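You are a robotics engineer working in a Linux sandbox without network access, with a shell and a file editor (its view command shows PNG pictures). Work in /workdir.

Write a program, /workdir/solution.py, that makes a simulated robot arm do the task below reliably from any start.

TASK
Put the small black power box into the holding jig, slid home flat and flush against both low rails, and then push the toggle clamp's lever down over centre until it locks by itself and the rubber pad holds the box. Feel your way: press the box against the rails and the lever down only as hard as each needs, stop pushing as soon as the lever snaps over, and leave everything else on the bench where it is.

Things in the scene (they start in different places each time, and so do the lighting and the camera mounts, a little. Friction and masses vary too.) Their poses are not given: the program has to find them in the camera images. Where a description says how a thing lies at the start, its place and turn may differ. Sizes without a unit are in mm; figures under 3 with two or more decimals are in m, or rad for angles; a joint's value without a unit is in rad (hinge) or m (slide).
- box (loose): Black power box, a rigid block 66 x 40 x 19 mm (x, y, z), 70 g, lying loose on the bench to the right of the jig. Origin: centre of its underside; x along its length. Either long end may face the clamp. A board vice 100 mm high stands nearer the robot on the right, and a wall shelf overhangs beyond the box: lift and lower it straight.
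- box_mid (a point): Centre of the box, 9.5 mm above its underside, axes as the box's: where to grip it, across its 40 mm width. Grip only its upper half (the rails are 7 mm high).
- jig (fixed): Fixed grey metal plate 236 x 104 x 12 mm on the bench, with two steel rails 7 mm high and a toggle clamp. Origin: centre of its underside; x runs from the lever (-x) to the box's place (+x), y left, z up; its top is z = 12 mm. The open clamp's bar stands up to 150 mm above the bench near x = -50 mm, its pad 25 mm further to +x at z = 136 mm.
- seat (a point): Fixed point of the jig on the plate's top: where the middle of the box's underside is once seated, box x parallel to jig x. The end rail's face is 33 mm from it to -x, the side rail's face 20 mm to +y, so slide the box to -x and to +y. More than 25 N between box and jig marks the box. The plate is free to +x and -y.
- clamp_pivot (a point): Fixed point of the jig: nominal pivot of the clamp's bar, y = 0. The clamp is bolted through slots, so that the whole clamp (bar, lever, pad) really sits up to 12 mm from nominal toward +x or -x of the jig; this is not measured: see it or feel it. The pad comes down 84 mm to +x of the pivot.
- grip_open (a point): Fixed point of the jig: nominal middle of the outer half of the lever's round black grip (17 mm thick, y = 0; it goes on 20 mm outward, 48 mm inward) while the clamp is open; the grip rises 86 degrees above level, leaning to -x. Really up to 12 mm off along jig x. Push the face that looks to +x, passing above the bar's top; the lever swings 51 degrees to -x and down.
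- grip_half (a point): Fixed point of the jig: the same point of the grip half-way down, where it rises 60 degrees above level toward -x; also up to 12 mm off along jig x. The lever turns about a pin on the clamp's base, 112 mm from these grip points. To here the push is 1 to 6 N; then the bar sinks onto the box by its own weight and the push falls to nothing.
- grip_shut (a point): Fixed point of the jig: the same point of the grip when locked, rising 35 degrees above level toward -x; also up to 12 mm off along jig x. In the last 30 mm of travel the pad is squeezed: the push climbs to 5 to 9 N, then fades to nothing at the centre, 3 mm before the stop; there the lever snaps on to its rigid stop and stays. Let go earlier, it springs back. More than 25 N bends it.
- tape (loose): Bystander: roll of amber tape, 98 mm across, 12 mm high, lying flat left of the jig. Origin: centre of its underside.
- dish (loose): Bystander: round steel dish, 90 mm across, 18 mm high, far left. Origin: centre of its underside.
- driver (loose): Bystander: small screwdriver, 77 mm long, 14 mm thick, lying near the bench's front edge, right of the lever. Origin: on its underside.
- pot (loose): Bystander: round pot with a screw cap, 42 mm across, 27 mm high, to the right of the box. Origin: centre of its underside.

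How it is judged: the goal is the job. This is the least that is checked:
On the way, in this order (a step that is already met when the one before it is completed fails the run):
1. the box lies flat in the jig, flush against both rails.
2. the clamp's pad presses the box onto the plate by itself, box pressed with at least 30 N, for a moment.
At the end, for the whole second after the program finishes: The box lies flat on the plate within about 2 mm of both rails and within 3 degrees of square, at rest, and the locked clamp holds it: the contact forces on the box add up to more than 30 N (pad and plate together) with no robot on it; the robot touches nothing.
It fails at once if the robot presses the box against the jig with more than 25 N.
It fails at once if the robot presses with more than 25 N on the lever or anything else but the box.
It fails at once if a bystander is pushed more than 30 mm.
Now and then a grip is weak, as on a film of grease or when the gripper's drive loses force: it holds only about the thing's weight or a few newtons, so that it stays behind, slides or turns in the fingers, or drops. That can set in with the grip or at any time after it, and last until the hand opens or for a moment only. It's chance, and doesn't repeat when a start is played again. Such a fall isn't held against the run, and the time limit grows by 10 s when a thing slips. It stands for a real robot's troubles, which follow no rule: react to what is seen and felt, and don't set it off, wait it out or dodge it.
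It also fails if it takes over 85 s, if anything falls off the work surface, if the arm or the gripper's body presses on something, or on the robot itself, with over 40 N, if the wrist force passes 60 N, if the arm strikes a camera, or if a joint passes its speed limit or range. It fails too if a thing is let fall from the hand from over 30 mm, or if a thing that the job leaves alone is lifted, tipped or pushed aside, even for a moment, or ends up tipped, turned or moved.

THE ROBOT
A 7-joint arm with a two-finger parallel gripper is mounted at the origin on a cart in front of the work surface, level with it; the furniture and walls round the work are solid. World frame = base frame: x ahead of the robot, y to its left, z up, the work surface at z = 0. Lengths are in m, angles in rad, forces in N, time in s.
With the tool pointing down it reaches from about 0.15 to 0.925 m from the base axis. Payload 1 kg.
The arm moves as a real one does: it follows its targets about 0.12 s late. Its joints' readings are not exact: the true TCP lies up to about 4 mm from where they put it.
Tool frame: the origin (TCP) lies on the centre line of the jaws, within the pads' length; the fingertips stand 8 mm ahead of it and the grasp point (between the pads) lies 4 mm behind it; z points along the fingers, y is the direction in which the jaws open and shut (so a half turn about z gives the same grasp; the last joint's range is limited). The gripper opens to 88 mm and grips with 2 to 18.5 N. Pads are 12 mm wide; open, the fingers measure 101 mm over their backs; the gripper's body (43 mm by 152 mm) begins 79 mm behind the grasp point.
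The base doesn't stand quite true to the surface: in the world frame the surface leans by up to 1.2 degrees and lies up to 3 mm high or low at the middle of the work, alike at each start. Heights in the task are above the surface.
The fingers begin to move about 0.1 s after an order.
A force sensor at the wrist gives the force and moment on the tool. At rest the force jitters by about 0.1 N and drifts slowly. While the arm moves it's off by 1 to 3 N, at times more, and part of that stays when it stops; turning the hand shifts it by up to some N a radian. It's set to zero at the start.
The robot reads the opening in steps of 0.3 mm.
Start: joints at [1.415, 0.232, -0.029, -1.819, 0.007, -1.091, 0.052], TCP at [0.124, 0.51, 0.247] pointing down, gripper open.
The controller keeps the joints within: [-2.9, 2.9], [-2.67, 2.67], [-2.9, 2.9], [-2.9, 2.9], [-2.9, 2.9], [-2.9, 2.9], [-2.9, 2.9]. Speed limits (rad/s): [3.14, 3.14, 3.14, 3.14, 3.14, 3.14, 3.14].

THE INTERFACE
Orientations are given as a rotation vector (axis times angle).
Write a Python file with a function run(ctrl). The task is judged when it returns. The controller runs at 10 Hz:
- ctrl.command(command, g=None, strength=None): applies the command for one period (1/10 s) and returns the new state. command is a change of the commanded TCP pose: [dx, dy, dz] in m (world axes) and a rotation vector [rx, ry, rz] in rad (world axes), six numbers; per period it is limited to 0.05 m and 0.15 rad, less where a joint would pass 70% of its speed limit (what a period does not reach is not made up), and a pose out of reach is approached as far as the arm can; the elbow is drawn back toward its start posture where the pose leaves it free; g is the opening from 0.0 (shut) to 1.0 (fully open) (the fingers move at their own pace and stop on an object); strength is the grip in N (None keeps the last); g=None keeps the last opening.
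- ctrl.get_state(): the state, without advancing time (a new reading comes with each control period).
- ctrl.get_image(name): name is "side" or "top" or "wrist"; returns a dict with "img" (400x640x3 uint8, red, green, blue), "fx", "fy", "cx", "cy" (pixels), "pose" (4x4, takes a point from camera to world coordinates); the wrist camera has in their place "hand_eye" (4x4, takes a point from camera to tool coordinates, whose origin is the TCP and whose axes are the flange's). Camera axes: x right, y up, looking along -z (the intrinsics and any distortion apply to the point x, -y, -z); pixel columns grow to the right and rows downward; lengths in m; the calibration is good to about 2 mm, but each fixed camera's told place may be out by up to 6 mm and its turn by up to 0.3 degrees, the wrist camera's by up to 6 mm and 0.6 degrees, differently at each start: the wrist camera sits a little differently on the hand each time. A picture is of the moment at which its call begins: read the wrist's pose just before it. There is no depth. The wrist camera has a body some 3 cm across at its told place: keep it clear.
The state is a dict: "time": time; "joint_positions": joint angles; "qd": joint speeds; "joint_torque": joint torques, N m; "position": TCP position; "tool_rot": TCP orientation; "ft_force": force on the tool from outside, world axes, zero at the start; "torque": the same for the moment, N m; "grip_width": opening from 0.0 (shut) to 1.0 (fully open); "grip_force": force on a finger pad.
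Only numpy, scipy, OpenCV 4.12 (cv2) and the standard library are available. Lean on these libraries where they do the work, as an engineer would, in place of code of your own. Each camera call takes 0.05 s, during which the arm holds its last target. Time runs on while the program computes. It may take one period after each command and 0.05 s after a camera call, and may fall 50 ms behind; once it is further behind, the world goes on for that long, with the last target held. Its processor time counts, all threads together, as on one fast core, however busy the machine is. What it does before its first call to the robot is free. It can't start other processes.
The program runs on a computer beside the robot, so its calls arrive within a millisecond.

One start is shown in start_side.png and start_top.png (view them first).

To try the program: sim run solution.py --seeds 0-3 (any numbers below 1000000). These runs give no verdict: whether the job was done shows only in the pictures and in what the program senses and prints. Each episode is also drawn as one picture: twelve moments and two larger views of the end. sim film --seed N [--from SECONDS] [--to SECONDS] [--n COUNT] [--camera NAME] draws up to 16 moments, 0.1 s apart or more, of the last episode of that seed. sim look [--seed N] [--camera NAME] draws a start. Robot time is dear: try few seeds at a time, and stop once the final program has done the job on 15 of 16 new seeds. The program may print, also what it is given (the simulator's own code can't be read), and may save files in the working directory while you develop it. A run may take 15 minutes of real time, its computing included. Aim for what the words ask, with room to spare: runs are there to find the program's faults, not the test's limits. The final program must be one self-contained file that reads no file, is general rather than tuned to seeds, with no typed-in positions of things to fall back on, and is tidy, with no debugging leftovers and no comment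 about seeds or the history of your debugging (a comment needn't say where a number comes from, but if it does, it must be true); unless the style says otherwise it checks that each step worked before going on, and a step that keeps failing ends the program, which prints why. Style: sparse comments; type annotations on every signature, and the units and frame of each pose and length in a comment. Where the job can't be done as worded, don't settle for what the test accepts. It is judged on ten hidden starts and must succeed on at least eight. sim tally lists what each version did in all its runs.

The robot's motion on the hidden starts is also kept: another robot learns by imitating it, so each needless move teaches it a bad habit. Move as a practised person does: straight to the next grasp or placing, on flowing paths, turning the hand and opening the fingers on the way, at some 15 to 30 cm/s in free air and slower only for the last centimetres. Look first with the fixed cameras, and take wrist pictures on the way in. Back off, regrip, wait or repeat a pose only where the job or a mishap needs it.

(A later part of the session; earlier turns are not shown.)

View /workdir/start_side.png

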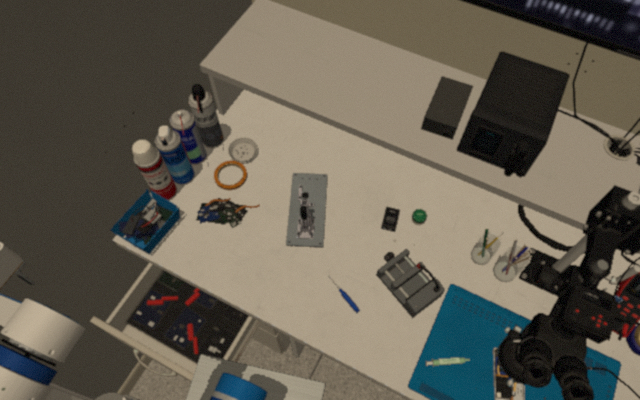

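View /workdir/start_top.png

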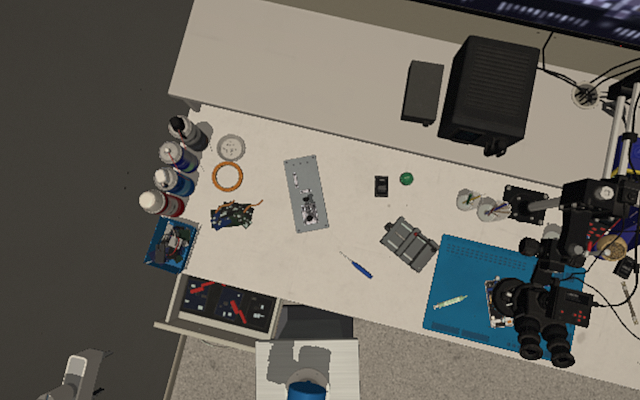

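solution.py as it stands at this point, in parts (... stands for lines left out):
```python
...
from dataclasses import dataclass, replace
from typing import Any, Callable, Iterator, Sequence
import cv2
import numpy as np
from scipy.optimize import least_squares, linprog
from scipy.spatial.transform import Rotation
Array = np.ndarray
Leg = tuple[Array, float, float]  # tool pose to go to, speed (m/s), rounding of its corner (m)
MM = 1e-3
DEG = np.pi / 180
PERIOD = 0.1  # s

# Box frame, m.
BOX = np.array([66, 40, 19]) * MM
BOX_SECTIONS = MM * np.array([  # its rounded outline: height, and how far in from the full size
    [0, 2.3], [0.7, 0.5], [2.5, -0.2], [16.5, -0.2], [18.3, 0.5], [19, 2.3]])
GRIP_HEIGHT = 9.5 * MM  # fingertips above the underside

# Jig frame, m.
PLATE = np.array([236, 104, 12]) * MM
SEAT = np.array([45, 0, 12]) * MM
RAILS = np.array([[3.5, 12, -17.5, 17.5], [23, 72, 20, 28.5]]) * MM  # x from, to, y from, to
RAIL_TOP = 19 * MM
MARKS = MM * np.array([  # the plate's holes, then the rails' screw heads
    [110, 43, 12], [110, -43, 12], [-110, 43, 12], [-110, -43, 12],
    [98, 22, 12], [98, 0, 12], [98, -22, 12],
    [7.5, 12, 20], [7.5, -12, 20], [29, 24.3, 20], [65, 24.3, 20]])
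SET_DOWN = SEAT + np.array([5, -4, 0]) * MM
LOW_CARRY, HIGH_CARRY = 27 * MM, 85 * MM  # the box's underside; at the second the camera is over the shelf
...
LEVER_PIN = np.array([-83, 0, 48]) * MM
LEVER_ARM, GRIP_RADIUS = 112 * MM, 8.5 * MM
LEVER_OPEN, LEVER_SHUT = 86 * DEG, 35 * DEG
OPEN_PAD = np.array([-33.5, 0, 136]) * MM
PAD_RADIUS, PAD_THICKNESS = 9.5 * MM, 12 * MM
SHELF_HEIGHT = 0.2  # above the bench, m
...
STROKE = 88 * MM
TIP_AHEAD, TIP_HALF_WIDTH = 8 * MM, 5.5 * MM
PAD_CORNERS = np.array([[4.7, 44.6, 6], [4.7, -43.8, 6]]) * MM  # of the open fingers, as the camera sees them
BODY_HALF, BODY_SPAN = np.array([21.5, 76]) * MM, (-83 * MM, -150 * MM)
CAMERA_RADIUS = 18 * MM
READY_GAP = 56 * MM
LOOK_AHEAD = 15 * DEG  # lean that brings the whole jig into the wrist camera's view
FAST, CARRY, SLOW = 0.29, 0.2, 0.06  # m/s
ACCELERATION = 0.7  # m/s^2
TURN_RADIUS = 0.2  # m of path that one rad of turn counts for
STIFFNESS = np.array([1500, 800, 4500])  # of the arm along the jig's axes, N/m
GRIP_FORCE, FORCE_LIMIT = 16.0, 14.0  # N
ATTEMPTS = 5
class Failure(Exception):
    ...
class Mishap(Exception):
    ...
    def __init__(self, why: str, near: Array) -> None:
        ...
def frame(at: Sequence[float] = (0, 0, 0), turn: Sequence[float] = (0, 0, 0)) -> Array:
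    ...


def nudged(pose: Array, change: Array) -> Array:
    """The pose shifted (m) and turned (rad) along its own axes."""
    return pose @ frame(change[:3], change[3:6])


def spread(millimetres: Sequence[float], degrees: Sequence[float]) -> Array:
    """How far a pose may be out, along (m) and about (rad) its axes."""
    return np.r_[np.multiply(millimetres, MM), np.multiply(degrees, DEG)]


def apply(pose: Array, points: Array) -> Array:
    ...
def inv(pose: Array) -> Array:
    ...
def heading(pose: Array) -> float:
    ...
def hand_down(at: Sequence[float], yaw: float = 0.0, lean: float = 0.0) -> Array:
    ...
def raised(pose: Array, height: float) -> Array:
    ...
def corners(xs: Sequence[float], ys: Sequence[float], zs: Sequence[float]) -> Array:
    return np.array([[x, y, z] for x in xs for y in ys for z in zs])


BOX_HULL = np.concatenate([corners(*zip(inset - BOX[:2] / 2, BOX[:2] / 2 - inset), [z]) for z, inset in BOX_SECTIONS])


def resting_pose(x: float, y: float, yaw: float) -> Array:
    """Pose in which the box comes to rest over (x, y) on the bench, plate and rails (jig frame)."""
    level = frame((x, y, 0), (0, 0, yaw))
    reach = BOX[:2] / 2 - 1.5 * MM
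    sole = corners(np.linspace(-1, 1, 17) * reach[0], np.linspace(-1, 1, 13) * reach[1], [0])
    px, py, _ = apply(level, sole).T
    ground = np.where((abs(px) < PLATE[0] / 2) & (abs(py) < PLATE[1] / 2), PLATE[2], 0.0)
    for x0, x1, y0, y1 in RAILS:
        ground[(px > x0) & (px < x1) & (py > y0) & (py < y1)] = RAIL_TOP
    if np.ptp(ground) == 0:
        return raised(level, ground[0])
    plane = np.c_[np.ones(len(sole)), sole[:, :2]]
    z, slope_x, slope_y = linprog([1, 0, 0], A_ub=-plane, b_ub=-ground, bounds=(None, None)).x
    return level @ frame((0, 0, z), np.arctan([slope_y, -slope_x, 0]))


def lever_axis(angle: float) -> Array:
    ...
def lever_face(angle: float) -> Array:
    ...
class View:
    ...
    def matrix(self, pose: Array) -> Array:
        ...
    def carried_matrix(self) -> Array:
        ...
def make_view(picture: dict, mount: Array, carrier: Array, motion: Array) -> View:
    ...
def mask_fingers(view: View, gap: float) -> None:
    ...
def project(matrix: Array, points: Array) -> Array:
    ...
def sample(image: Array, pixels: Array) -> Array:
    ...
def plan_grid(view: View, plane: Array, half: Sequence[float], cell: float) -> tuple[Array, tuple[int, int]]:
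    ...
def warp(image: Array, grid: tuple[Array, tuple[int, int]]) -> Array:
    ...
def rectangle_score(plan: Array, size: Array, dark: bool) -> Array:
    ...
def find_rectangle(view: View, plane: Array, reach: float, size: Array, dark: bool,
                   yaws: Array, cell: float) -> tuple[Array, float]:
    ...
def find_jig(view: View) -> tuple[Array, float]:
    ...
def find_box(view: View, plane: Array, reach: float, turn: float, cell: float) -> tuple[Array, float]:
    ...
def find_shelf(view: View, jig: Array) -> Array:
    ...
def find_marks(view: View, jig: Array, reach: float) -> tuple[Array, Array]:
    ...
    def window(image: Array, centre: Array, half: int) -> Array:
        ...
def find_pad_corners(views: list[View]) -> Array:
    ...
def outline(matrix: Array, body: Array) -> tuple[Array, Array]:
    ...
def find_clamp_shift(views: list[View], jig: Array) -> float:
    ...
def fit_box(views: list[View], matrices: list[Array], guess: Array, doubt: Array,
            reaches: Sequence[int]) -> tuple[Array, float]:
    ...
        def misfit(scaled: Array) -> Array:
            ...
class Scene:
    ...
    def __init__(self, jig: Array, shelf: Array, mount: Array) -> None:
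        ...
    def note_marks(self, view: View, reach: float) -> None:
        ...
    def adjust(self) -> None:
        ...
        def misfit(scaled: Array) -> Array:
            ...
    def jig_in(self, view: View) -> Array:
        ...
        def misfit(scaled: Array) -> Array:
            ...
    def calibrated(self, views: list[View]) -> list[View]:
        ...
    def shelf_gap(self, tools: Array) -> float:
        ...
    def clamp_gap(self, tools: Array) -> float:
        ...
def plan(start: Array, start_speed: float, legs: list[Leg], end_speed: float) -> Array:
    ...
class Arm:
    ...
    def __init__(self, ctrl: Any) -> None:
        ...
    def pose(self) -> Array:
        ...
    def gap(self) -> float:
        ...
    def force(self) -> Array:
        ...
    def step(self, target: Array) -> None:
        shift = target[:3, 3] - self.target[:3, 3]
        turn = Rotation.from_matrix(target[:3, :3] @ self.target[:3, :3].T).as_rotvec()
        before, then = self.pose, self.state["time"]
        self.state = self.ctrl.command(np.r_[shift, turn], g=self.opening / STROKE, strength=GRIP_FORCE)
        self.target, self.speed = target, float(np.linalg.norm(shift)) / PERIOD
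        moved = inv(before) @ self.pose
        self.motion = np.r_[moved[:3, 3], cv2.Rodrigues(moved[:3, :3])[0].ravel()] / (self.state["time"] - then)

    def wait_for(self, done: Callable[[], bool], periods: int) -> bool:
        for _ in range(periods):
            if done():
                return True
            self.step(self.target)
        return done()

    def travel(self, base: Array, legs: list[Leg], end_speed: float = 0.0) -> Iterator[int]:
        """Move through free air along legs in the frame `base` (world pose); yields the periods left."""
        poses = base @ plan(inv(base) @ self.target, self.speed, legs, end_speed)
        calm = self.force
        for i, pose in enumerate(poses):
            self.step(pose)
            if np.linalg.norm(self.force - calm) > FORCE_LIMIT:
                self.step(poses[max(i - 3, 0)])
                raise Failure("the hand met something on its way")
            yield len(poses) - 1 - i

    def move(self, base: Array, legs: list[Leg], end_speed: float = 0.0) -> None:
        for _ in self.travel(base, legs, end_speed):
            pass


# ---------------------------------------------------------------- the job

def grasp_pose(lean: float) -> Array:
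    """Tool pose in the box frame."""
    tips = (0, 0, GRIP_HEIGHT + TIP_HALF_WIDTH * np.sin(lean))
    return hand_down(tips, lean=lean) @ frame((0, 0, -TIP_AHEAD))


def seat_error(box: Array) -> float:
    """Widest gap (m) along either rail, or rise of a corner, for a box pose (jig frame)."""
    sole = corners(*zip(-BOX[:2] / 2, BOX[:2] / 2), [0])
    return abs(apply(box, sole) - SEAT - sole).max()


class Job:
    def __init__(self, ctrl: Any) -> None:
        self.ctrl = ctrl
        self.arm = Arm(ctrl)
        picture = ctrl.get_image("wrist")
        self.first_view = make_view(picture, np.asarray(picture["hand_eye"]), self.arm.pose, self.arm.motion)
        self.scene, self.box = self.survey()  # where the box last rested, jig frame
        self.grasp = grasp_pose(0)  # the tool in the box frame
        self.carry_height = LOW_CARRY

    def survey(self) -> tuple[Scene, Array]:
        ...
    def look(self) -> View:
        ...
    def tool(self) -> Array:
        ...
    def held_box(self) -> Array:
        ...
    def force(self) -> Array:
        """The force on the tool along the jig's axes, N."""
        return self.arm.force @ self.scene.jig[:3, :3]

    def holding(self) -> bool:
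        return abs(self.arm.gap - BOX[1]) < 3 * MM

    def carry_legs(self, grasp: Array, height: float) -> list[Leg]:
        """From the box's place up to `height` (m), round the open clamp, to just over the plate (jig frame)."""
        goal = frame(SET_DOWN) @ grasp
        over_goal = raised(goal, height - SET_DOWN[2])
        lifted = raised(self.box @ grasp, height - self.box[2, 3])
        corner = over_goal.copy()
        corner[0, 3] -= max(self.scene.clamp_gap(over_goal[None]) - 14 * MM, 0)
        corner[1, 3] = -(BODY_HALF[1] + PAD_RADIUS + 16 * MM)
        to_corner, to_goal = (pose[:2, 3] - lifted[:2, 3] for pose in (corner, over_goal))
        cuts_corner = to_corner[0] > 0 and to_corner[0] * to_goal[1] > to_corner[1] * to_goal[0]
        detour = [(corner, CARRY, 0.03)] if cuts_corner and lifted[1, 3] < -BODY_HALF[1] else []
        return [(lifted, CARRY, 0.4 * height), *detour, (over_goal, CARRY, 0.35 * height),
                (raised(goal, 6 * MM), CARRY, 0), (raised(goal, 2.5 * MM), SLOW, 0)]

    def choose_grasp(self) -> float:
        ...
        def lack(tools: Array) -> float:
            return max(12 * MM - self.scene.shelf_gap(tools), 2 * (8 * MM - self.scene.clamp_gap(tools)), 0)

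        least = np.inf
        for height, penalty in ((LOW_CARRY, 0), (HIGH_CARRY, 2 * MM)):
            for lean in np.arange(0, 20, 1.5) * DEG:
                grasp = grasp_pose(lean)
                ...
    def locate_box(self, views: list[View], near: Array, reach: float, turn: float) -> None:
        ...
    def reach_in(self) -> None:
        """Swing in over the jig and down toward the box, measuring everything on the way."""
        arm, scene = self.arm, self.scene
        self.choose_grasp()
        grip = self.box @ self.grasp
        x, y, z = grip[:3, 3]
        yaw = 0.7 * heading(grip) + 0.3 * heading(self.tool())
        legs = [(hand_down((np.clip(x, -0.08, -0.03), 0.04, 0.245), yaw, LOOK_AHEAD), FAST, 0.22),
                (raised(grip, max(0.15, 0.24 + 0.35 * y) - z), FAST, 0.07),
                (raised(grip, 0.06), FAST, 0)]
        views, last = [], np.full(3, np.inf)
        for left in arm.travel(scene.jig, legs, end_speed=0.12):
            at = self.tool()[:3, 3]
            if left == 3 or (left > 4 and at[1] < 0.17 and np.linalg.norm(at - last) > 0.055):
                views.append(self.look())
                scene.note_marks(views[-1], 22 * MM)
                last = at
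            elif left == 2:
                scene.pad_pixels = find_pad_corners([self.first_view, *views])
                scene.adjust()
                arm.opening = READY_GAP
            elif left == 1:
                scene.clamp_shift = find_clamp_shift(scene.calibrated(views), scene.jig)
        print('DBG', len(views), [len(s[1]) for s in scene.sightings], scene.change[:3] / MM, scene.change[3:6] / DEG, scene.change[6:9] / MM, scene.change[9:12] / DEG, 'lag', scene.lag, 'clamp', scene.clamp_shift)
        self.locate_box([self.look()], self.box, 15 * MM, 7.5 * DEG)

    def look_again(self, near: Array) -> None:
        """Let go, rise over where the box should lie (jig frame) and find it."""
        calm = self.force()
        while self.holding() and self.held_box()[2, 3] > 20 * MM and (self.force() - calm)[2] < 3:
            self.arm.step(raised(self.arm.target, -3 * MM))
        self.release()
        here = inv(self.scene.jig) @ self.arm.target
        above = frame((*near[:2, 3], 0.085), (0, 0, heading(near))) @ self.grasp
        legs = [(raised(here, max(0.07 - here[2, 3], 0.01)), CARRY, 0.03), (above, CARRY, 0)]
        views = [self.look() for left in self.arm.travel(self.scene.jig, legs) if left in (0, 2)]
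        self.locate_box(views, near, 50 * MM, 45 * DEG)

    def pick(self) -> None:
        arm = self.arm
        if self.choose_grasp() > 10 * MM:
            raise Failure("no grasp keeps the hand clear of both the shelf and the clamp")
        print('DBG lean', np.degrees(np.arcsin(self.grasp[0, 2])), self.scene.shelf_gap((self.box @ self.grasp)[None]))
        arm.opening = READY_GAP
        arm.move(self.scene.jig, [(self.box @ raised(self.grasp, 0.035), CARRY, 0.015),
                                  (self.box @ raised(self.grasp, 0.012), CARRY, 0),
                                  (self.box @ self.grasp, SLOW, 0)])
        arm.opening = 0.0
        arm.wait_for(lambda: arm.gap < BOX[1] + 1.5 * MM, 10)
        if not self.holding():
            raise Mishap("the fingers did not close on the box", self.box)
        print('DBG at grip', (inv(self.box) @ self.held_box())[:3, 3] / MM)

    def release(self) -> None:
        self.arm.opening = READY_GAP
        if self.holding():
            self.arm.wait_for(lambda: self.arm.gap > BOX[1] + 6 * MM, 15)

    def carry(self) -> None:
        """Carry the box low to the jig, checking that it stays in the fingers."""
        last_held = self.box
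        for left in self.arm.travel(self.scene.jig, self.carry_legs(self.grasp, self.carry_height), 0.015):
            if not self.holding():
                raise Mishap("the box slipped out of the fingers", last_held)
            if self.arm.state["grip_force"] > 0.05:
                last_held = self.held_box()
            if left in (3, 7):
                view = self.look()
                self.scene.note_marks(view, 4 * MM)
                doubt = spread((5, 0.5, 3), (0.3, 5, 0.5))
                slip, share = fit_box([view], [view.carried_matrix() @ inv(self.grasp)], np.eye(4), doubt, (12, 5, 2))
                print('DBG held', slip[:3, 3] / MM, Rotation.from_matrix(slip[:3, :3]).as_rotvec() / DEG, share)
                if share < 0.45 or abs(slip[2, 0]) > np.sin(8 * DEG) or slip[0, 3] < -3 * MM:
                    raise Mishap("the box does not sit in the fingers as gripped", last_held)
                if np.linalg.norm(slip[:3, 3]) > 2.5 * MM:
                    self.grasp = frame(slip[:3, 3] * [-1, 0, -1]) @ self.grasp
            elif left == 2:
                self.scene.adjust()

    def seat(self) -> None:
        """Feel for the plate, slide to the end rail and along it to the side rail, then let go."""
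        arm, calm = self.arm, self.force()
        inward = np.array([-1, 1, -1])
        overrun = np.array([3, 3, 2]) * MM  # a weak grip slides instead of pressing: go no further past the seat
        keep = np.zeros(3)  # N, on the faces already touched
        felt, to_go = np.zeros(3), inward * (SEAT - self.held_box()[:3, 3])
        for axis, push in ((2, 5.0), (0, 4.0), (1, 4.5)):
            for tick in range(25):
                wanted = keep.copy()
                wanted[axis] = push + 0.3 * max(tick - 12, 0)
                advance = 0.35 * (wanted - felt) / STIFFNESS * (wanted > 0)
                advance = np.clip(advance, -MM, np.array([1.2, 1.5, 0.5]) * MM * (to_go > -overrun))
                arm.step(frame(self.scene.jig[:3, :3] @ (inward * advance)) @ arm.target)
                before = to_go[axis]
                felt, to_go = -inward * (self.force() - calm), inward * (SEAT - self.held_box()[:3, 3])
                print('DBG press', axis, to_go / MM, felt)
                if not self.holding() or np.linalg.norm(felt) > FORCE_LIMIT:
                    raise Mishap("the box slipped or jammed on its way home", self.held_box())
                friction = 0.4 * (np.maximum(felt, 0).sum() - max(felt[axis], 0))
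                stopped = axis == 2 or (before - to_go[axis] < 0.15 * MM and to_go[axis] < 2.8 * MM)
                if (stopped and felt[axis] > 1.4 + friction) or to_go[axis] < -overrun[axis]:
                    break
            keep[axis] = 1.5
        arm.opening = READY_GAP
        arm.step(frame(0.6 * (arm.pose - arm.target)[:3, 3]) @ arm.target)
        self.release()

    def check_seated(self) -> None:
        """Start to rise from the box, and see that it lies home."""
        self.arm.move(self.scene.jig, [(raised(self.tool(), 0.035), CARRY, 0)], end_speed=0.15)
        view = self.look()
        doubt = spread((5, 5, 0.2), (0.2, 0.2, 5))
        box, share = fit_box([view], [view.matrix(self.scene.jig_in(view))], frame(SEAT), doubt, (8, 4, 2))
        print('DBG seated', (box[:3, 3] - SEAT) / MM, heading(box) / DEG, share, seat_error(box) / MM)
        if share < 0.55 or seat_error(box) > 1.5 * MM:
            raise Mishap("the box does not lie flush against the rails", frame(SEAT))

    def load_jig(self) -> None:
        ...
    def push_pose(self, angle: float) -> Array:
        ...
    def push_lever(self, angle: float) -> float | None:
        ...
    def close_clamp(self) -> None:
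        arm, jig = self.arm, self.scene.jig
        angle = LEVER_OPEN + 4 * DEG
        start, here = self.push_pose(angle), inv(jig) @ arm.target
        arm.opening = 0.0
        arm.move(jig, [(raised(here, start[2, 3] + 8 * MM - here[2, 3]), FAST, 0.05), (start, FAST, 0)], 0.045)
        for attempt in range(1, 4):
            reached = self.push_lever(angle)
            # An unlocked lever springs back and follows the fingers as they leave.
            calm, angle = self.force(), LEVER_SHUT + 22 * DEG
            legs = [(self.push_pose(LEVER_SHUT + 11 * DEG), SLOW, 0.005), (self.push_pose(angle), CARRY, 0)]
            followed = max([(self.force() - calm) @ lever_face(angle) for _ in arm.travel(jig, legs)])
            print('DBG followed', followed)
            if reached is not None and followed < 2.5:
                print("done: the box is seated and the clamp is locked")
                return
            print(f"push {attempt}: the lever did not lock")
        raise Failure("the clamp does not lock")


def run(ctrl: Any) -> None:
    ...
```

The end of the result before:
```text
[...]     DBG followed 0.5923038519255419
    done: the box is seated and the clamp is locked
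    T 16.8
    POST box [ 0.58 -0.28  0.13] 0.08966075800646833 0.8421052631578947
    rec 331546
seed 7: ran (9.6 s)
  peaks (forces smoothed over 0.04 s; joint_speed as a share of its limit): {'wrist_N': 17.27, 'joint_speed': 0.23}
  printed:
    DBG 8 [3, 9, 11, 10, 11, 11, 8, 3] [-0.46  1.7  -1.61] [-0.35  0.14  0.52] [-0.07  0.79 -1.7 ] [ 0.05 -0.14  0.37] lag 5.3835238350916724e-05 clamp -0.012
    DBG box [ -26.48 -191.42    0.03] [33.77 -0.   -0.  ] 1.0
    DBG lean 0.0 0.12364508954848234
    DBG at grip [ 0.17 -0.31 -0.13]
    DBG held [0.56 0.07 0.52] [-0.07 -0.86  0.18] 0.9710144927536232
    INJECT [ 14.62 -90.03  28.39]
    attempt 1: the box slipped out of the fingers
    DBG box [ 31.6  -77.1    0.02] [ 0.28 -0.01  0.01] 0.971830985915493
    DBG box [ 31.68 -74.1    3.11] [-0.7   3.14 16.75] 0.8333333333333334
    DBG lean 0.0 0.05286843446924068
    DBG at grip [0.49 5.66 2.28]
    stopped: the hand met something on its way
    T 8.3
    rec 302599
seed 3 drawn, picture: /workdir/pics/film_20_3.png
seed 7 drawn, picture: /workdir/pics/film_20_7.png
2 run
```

```bash
cd /workdir; python3 - <<'E'
s=open('solution.py').read()
def rep(a,b):
    global s
    assert s.count(a)==1,a
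    s=s.replace(a,b)
def between(a,b,new):
    global s
    i=s.index(a);j=s.index(b,i);s=s[:i]+new+s[j:]
rep("GRIP_HEIGHT = 9.5","GRIP_HEIGHT = 10.5")
between("    px, py, _ = apply(level, sole).T","    if np.ptp","    ground = ground_height(apply(level, sole))\n")
rep("def resting_pose(",'''def ground_height(points: Array) -> Array:
    """Height (m) of the bench, plate or rail under each point (jig frame)."""
    x, y, _ = points.T
    ground = np.where((abs(x) < PLATE[0] / 2) & (abs(y) < PLATE[1] / 2), PLATE[2], 0.0)
    for x0, x1, y0, y1 in RAILS:
        ground[(x > x0) & (x < x1) & (y > y0) & (y < y1)] = RAIL_TOP
    return ground


def resting_pose(''')
rep("def spread(",'''def change_between(start: Array, end: Array) -> Array:
    """The shift (m) and turn (rad) that nudge one pose to another."""
    step = inv(start) @ end
    return np.r_[step[:3, 3], Rotation.from_matrix(step[:3, :3]).as_rotvec()]


def spread(''')
between("        moved = inv(before)","\n    def wait_for",'        self.motion = change_between(before, self.pose) / (self.state["time"] - then)\n')
between("\n    def travel(","\n\n# ---------------------------------------------------------------- the job","")
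between("def grasp_pose(","def seat_error(",'''def grasp_pose(box: Array, lean: float) -> Array:
    """Tool pose in the box frame; higher than usual if the box (jig frame) lies right beside the plate."""
    under_fingers = corners((-8 * MM, 8 * MM), np.outer((1, -1), (21, 29, 37)).ravel() * MM, [GRIP_HEIGHT])
    tips = apply(box, under_fingers)
    height = GRIP_HEIGHT + max((ground_height(tips) + MM - tips[:, 2]).max(), 0)
    return hand_down((0, 0, height + TIP_HALF_WIDTH * np.sin(lean)), lean=lean) @ frame((0, 0, -TIP_AHEAD))


''')
rep("self.grasp = grasp_pose(0)","self.grasp = grasp_pose(self.box, 0)")
rep("grasp = grasp_pose(lean)","grasp = grasp_pose(self.box, lean)")
rep("    def carry_legs(",'''    def travel(self, legs: list[Leg], end_speed: float = 0.0) -> Iterator[int]:
        """Move through free air (jig frame), easing onto new fits of the jig; yields the periods left."""
        jig, calm = self.scene.jig, self.arm.force
        poses = plan(inv(jig) @ self.arm.target, self.arm.speed, legs, end_speed)
        for i, pose in enumerate(poses):
            jig = nudged(jig, 0.5 * change_between(jig, self.scene.jig))
            self.arm.step(jig @ pose)
            if np.linalg.norm(self.arm.force - calm) > FORCE_LIMIT:
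                self.arm.step(jig @ poses[max(i - 3, 0)])
                raise Failure("the hand met something on its way")
            yield len(poses) - 1 - i

    def move(self, legs: list[Leg], end_speed: float = 0.0) -> None:
        for _ in self.travel(legs, end_speed):
            pass

    def carry_legs(''')
rep("arm.travel(scene.jig, legs,","self.travel(legs,")
rep("self.arm.travel(self.scene.jig, legs)","self.travel(legs)")
between("        arm.move(self.scene.jig, [(self.box","        arm.opening = 0.0","""        self.move([(self.box @ raised(self.grasp, 0.035), CARRY, 0.015),
                   (self.box @ raised(self.grasp, 0.012), CARRY, 0), (self.box @ self.grasp, SLOW, 0)])
""")
rep("self.arm.move(self.scene.jig, ","self.move(")
rep("arm.move(jig, ","self.move(");rep("arm.travel(jig, legs)","self.travel(legs)")
between("    def carry(self)","    def seat(",'''    def carry(self) -> None:
        """Carry the box to the jig, checking that it stays in the fingers and sighting the jig from close by."""
        last_held, grasp = self.box, self.grasp
        for left in self.travel(self.carry_legs(grasp, self.carry_height), end_speed=0.015):
            if not self.holding():
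                raise Mishap("the box slipped out of the fingers", last_held)
            if self.arm.state["grip_force"] > 0.05:
                last_held = self.held_box()
            if left in (4, 7):
                view = self.look()
                doubt = spread((5, 0.5, 3), (0.3, 5, 0.5))
                slip, share = fit_box([view], [view.carried_matrix() @ inv(grasp)], np.eye(4), doubt, (12, 5, 2))
                print('DBG held', slip[:3, 3] / MM, Rotation.from_matrix(slip[:3, :3]).as_rotvec() / DEG, share)
                if share < 0.45 or abs(slip[2, 0]) > np.sin(8 * DEG) or slip[0, 3] < -4 * MM:
                    raise Mishap("the box does not sit in the fingers as gripped", last_held)
                self.grasp = frame(slip[:3, 3] * [-1, 0, -1]) @ grasp
                self.scene.note_marks(view, 10 * MM)
                self.scene.adjust()

''')
rep("overrun = np.array([3, 3, 2])","overrun = np.array([3, 3, 2.5])")
open('solution.py','w').write(s)
h=open('harness.txt').read()
h=h.replace("a.move(jig,","j.move(")
open('harness.txt','w').write(h)
E
./go 7,8 "DROP=-0.095" > out2.txt; grep -v "DBG lever" out2.txt;  ./go 9,11 "DROP=-0.03" > out3.txt; grep -v "DBG lever\|DBG press" out3.txt
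```

```text
seed 7: ran (19.3 s)
  peaks (forces smoothed over 0.04 s; joint_speed as a share of its limit): {'wrist_N': 7.08, 'joint_speed': 0.23}
  printed:
    DBG 8 [3, 9, 11, 10, 11, 11, 8, 3] [-0.27  1.66 -1.64] [-0.32  0.11  0.51] [-0.12  0.73 -1.71] [ 0.08 -0.16  0.35] lag -0.00018057835409518024 clamp -0.012
    DBG box [ -26.58 -191.39    0.09] [33.79  0.   -0.  ] 1.0
    DBG lean 0.0 0.12389034668320506
    DBG at grip [ 0.2  -0.31 -0.13]
    DBG held [0.6  0.11 0.68] [-0.07 -0.86  0.15] 0.9411764705882353
    INJECT [ 15.46 -90.21  28.97]
    attempt 1: the box slipped out of the fingers
    DBG box [ 31.67 -77.13   0.  ] [ 0.53 -0.01  0.01] 0.9788732394366197
    DBG box [ 31.71 -74.11   3.13] [-0.5   3.53 16.84] 0.8125
    DBG lean 0.0 0.05260104230219058
    DBG at grip [ 0.26 -0.04  0.  ]
    DBG held [0.58 0.08 0.37] [-0.09 -0.84  0.2 ] 0.9558823529411765
    DBG held [1.52 0.12 0.25] [-0.1  -1.18  0.21] 0.9571428571428572
    DBG press 2 [6.83 2.75 4.31] [-0.03 -0.29  0.58]
    DBG press 2 [6.94 2.86 2.85] [-0.38 -0.04  1.  ]
    DBG press 2 [6.88 3.4  2.21] [-0.43 -0.04  0.91]
    DBG press 2 [6.73 3.73 1.62] [-0.48  0.16  1.01]
    DBG press 2 [6.6  3.91 1.09] [-0.46 -0.35  1.12]
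    DBG press 2 [6.53 3.98 0.7 ] [-0.3  -0.2   2.41]
    DBG press 0 [6.76 3.98 0.68] [-0.39  0.04  2.83]
    DBG press 0 [6.14 4.01 0.69] [ 0.16 -0.01  2.18]
    DBG press 0 [4.8  4.   0.69] [-0.11 -0.36  1.84]
    DBG press 0 [3.61 3.99 0.7 ] [-0.23 -0.19  1.53]
    DBG press 0 [2.54 3.96 0.7 ] [-0.38 -0.04  1.02]
    DBG press 0 [1.52 3.95 0.72] [-0.21 -0.28  1.05]
    DBG press 0 [0.56 3.96 0.76] [-0.38  0.32  1.19]
    DBG press 0 [0.4  3.96 1.12] [ 0.99 -0.05  0.84]
    DBG press 0 [0.26 3.98 1.52] [ 2.2  -0.12  0.69]
    DBG press 1 [0.14 3.96 1.81] [3.02 0.14 0.66]
    DBG press 1 [0.16 3.48 1.82] [3.38 0.66 1.02]
    DBG press 1 [0.13 2.39 1.77] [4.61 0.58 1.37]
    DBG press 1 [0.05 1.13 1.98] [4.63 0.22 0.76]
    DBG press 1 [0.12 0.14 1.88] [3.62 1.8  1.29]
    DBG press 1 [0.3  0.12 1.3 ] [2.7  3.32 2.05]
    DBG seated [ 0.61 -0.54 -0.02] 0.1176351062507446 0.9489795918367347 0.6522292704822171
    DBG followed 0.27857236261612367
    done: the box is seated and the clamp is locked
    T 16.35
    POST box [ 0.41 -0.36  0.12] 0.1254784277053724 0.8378378378378378
    rec 302599
seed 8: ran (21.25 s)
  peaks (forces smoothed over 0.04 s; joint_speed as a share of its limit): {'wrist_N': 7.97, 'joint_speed': 0.22}
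  printed:
    DBG 5 [10, 10, 9, 5, 4] [ 5.99  0.29 -0.21] [-0.42 -0.56 -0.4 ] [-0.74  1.35 -1.26] [ 0.43 -0.44  0.5 ] lag 0.000889977643131847 clamp 0.01
    DBG box [ -93.74 -115.4    -0.04] [-14.15  -0.    -0.  ] 0.9863013698630136
    DBG lean 0.0 0.11423198995489593
    DBG at grip [ 0.01 -0.18 -0.49]
    DBG held [-0.29  0.15  1.04] [-0.1  -0.47  0.22] 0.9402985074626866
    INJECT [ 20.6  -88.96  29.11]
    attempt 1: the box slipped out of the fingers
    DBG box [ 34.71 -73.08   0.15] [-0.08 -0.01 -0.  ] 0.624113475177305
    DBG box [ 35.14 -71.09   3.68] [-0.24 -0.45 17.72] 0.6546762589928058
    DBG lean 4.5 0.013766800380586988
    attempt 2: the fingers did not close on the box
    DBG box [ 33.85 -72.33  -0.12] [-0.12 -0.   -0.  ] 0.9794520547945206
    DBG box [ 34.26 -70.46   2.23] [-0.33 -0.26  9.23] 0.8851351351351351
    DBG lean 0.0 0.023926414957152253
    DBG at grip [0.48 0.09 0.5 ]
    DBG held [-0.01  0.16 -0.2 ] [-0.05 -1.22  0.28] 0.9558823529411765
    DBG held [-1.    0.12 -0.03] [-0.04 -0.92  0.28] 0.9565217391304348
    DBG press 2 [3.96 3.82 4.37] [-0.12  0.81 -0.6 ]
    DBG press 2 [3.93 3.49 2.39] [-0.21  0.16 -0.49]
    DBG press 2 [4.33 3.27 1.99] [-0.18  0.41 -0.31]
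    DBG press 2 [4.44 3.46 1.63] [ 0.    0.41 -0.5 ]
    DBG press 2 [4.25 3.67 1.07] [-0.1   0.42 -0.13]
    DBG press 2 [4.17 3.85 0.57] [-0.14  0.36 -0.16]
    DBG press 2 [4.17 3.89 0.35] [-0.54  0.26  1.51]
    DBG press 0 [4.4  4.03 0.32] [-0.56  0.06  2.89]
    DBG press 0 [4.41 4.03 0.27] [-0.77 -0.29  6.51]
    DBG press 0 [4.3  4.08 0.3 ] [0.82 0.56 4.54]
    DBG press 0 [2.66 4.23 0.29] [ 0.84 -0.1   4.77]
    DBG press 0 [0.92 4.33 0.28] [0.79 0.6  4.36]
    DBG press 0 [0.48 4.34 0.33] [2.97 1.17 1.08]
    DBG press 0 [0.35 4.28 0.65] [4.02 1.47 0.82]
    DBG press 1 [0.23 4.11 0.97] [4.63 1.45 0.68]
    DBG press 1 [0.23 3.89 0.97] [4.56 1.63 0.71]
    DBG press 1 [0.21 2.86 0.98] [4.67 1.45 0.55]
    DBG press 1 [0.2  1.11 0.94] [4.4  1.69 0.18]
    DBG press 1 [0.2  0.09 0.96] [ 3.76  3.44 -0.18]
    DBG press 1 [0.21 0.06 0.92] [2.75 4.67 0.61]
    DBG seated [ 0.24 -0.2   0.06] 0.18300222673073055 0.9578947368421052 0.3046342982292588
    DBG followed 0.8363615521164497
    done: the box is seated and the clamp is locked
    T 18.4
    POST box [ 0.43 -0.19  0.1 ] 0.004212333038145677 0.958904109589041
    rec 725695
seed 7 drawn, picture: /workdir/pics/film_22_7.png
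seed 8 drawn, picture: /workdir/pics/film_22_8.png
2 run
seed 9: ran (19.35 s)
  peaks (forces smoothed over 0.04 s; joint_speed as a share of its limit): {'wrist_N': 6.92, 'joint_speed': 0.23}
  printed:
    DBG 7 [9, 10, 10, 10, 7, 5, 7] [-2.7   0.59 -2.34] [-0.4   0.18  0.57] [-4.32  1.67 -1.96] [-0.42 -0.16  0.64] lag 0.00012657717635848492 clamp 0.005
    DBG box [-104.59 -231.52   -0.  ] [-9.73 -0.    0.01] 0.9861111111111112
    DBG lean 14.999999999999998 0.0820189904252975
    DBG at grip [ 0.62 -0.34  0.18]
    DBG held [-0.35 -0.17 -0.49] [ 0.07 -1.23  0.34] 0.9117647058823529
    DBG held [-0.42 -0.16 -0.48] [ 0.08 -1.23  0.39] 0.9411764705882353
    INJECT [ 49.37 -27.2   27.31]
    attempt 1: the box slipped out of the fingers
    DBG box [48.33 -6.38 12.16] [ 0.52 -0.    0.02] 0.9612903225806452
    DBG box [48.2  -5.99 14.13] [-0.11  5.67  0.52] 0.9870967741935484
    DBG lean 10.5 0.014232013144627735
    DBG at grip [ 0.4  -0.11  0.59]
    DBG held [ 0.48  0.19 -1.6 ] [-0.01 -7.42  0.67] 0.9264705882352942
    DBG seated [ 0.25 -0.47 -0.  ] 0.11889417359033194 0.898989898989899 0.5375400833815304
    DBG followed 0.9528841256984494
    done: the box is seated and the clamp is locked
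    T 16.4
    POST box [ 0.32 -0.28  0.07] 0.06560770117484815 0.8918918918918919
    rec 600413
seed 11: ran (18.2 s)
  peaks (forces smoothed over 0.04 s; joint_speed as a share of its limit): {'wrist_N': 7.31, 'joint_speed': 0.18}
  printed:
    DBG 6 [4, 6, 5, 3, 4] [12.6   4.84 -0.61] [-0.22 -0.45  0.3 ] [-3.48  3.7   3.03] [ 0.38 -0.07  0.33] lag 0.0023355976188673814 clamp -0.0075
    DBG box [ -63.88 -122.72   -0.1 ] [12.57 -0.01  0.  ] 0.8142857142857143
    DBG lean 0.0 0.1761091424930089
    DBG at grip [ 0.2  -0.18 -0.07]
    DBG held [-0.19  0.31  0.89] [-0.05 -0.98  0.18] 0.9545454545454546
    DBG held [0.25 0.28 0.94] [-0.08 -0.96  0.56] 0.9545454545454546
    INJECT [ 39.85 -26.06  28.87]
    attempt 1: the box slipped out of the fingers
    DBG box [ 45.51 -10.01  11.92] [ 0.74 -0.02 -0.01] 0.8805031446540881
    DBG box [46.35 -9.97 13.39] [ 0.94 -2.46 -0.74] 0.9125
    DBG lean 0.0 0.06354354005356214
    DBG at grip [0.39 0.11 0.28]
    DBG held [-0.38  0.31 -0.99] [0.04 0.7  0.33] 0.9411764705882353
    DBG seated [ 0.19 -0.3   0.05] 0.06657172175082136 0.8842105263157894 0.3358745788802873
    DBG followed 0.35659188925863394
    done: the box is seated and the clamp is locked
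    T 15.25
    POST box [ 0.22 -0.2   0.08] -0.010420504745751338 0.863013698630137
    rec 923737
seed 9 drawn, picture: /workdir/pics/film_24_9.png
seed 11 drawn, picture: /workdir/pics/film_24_11.png
2 run
```

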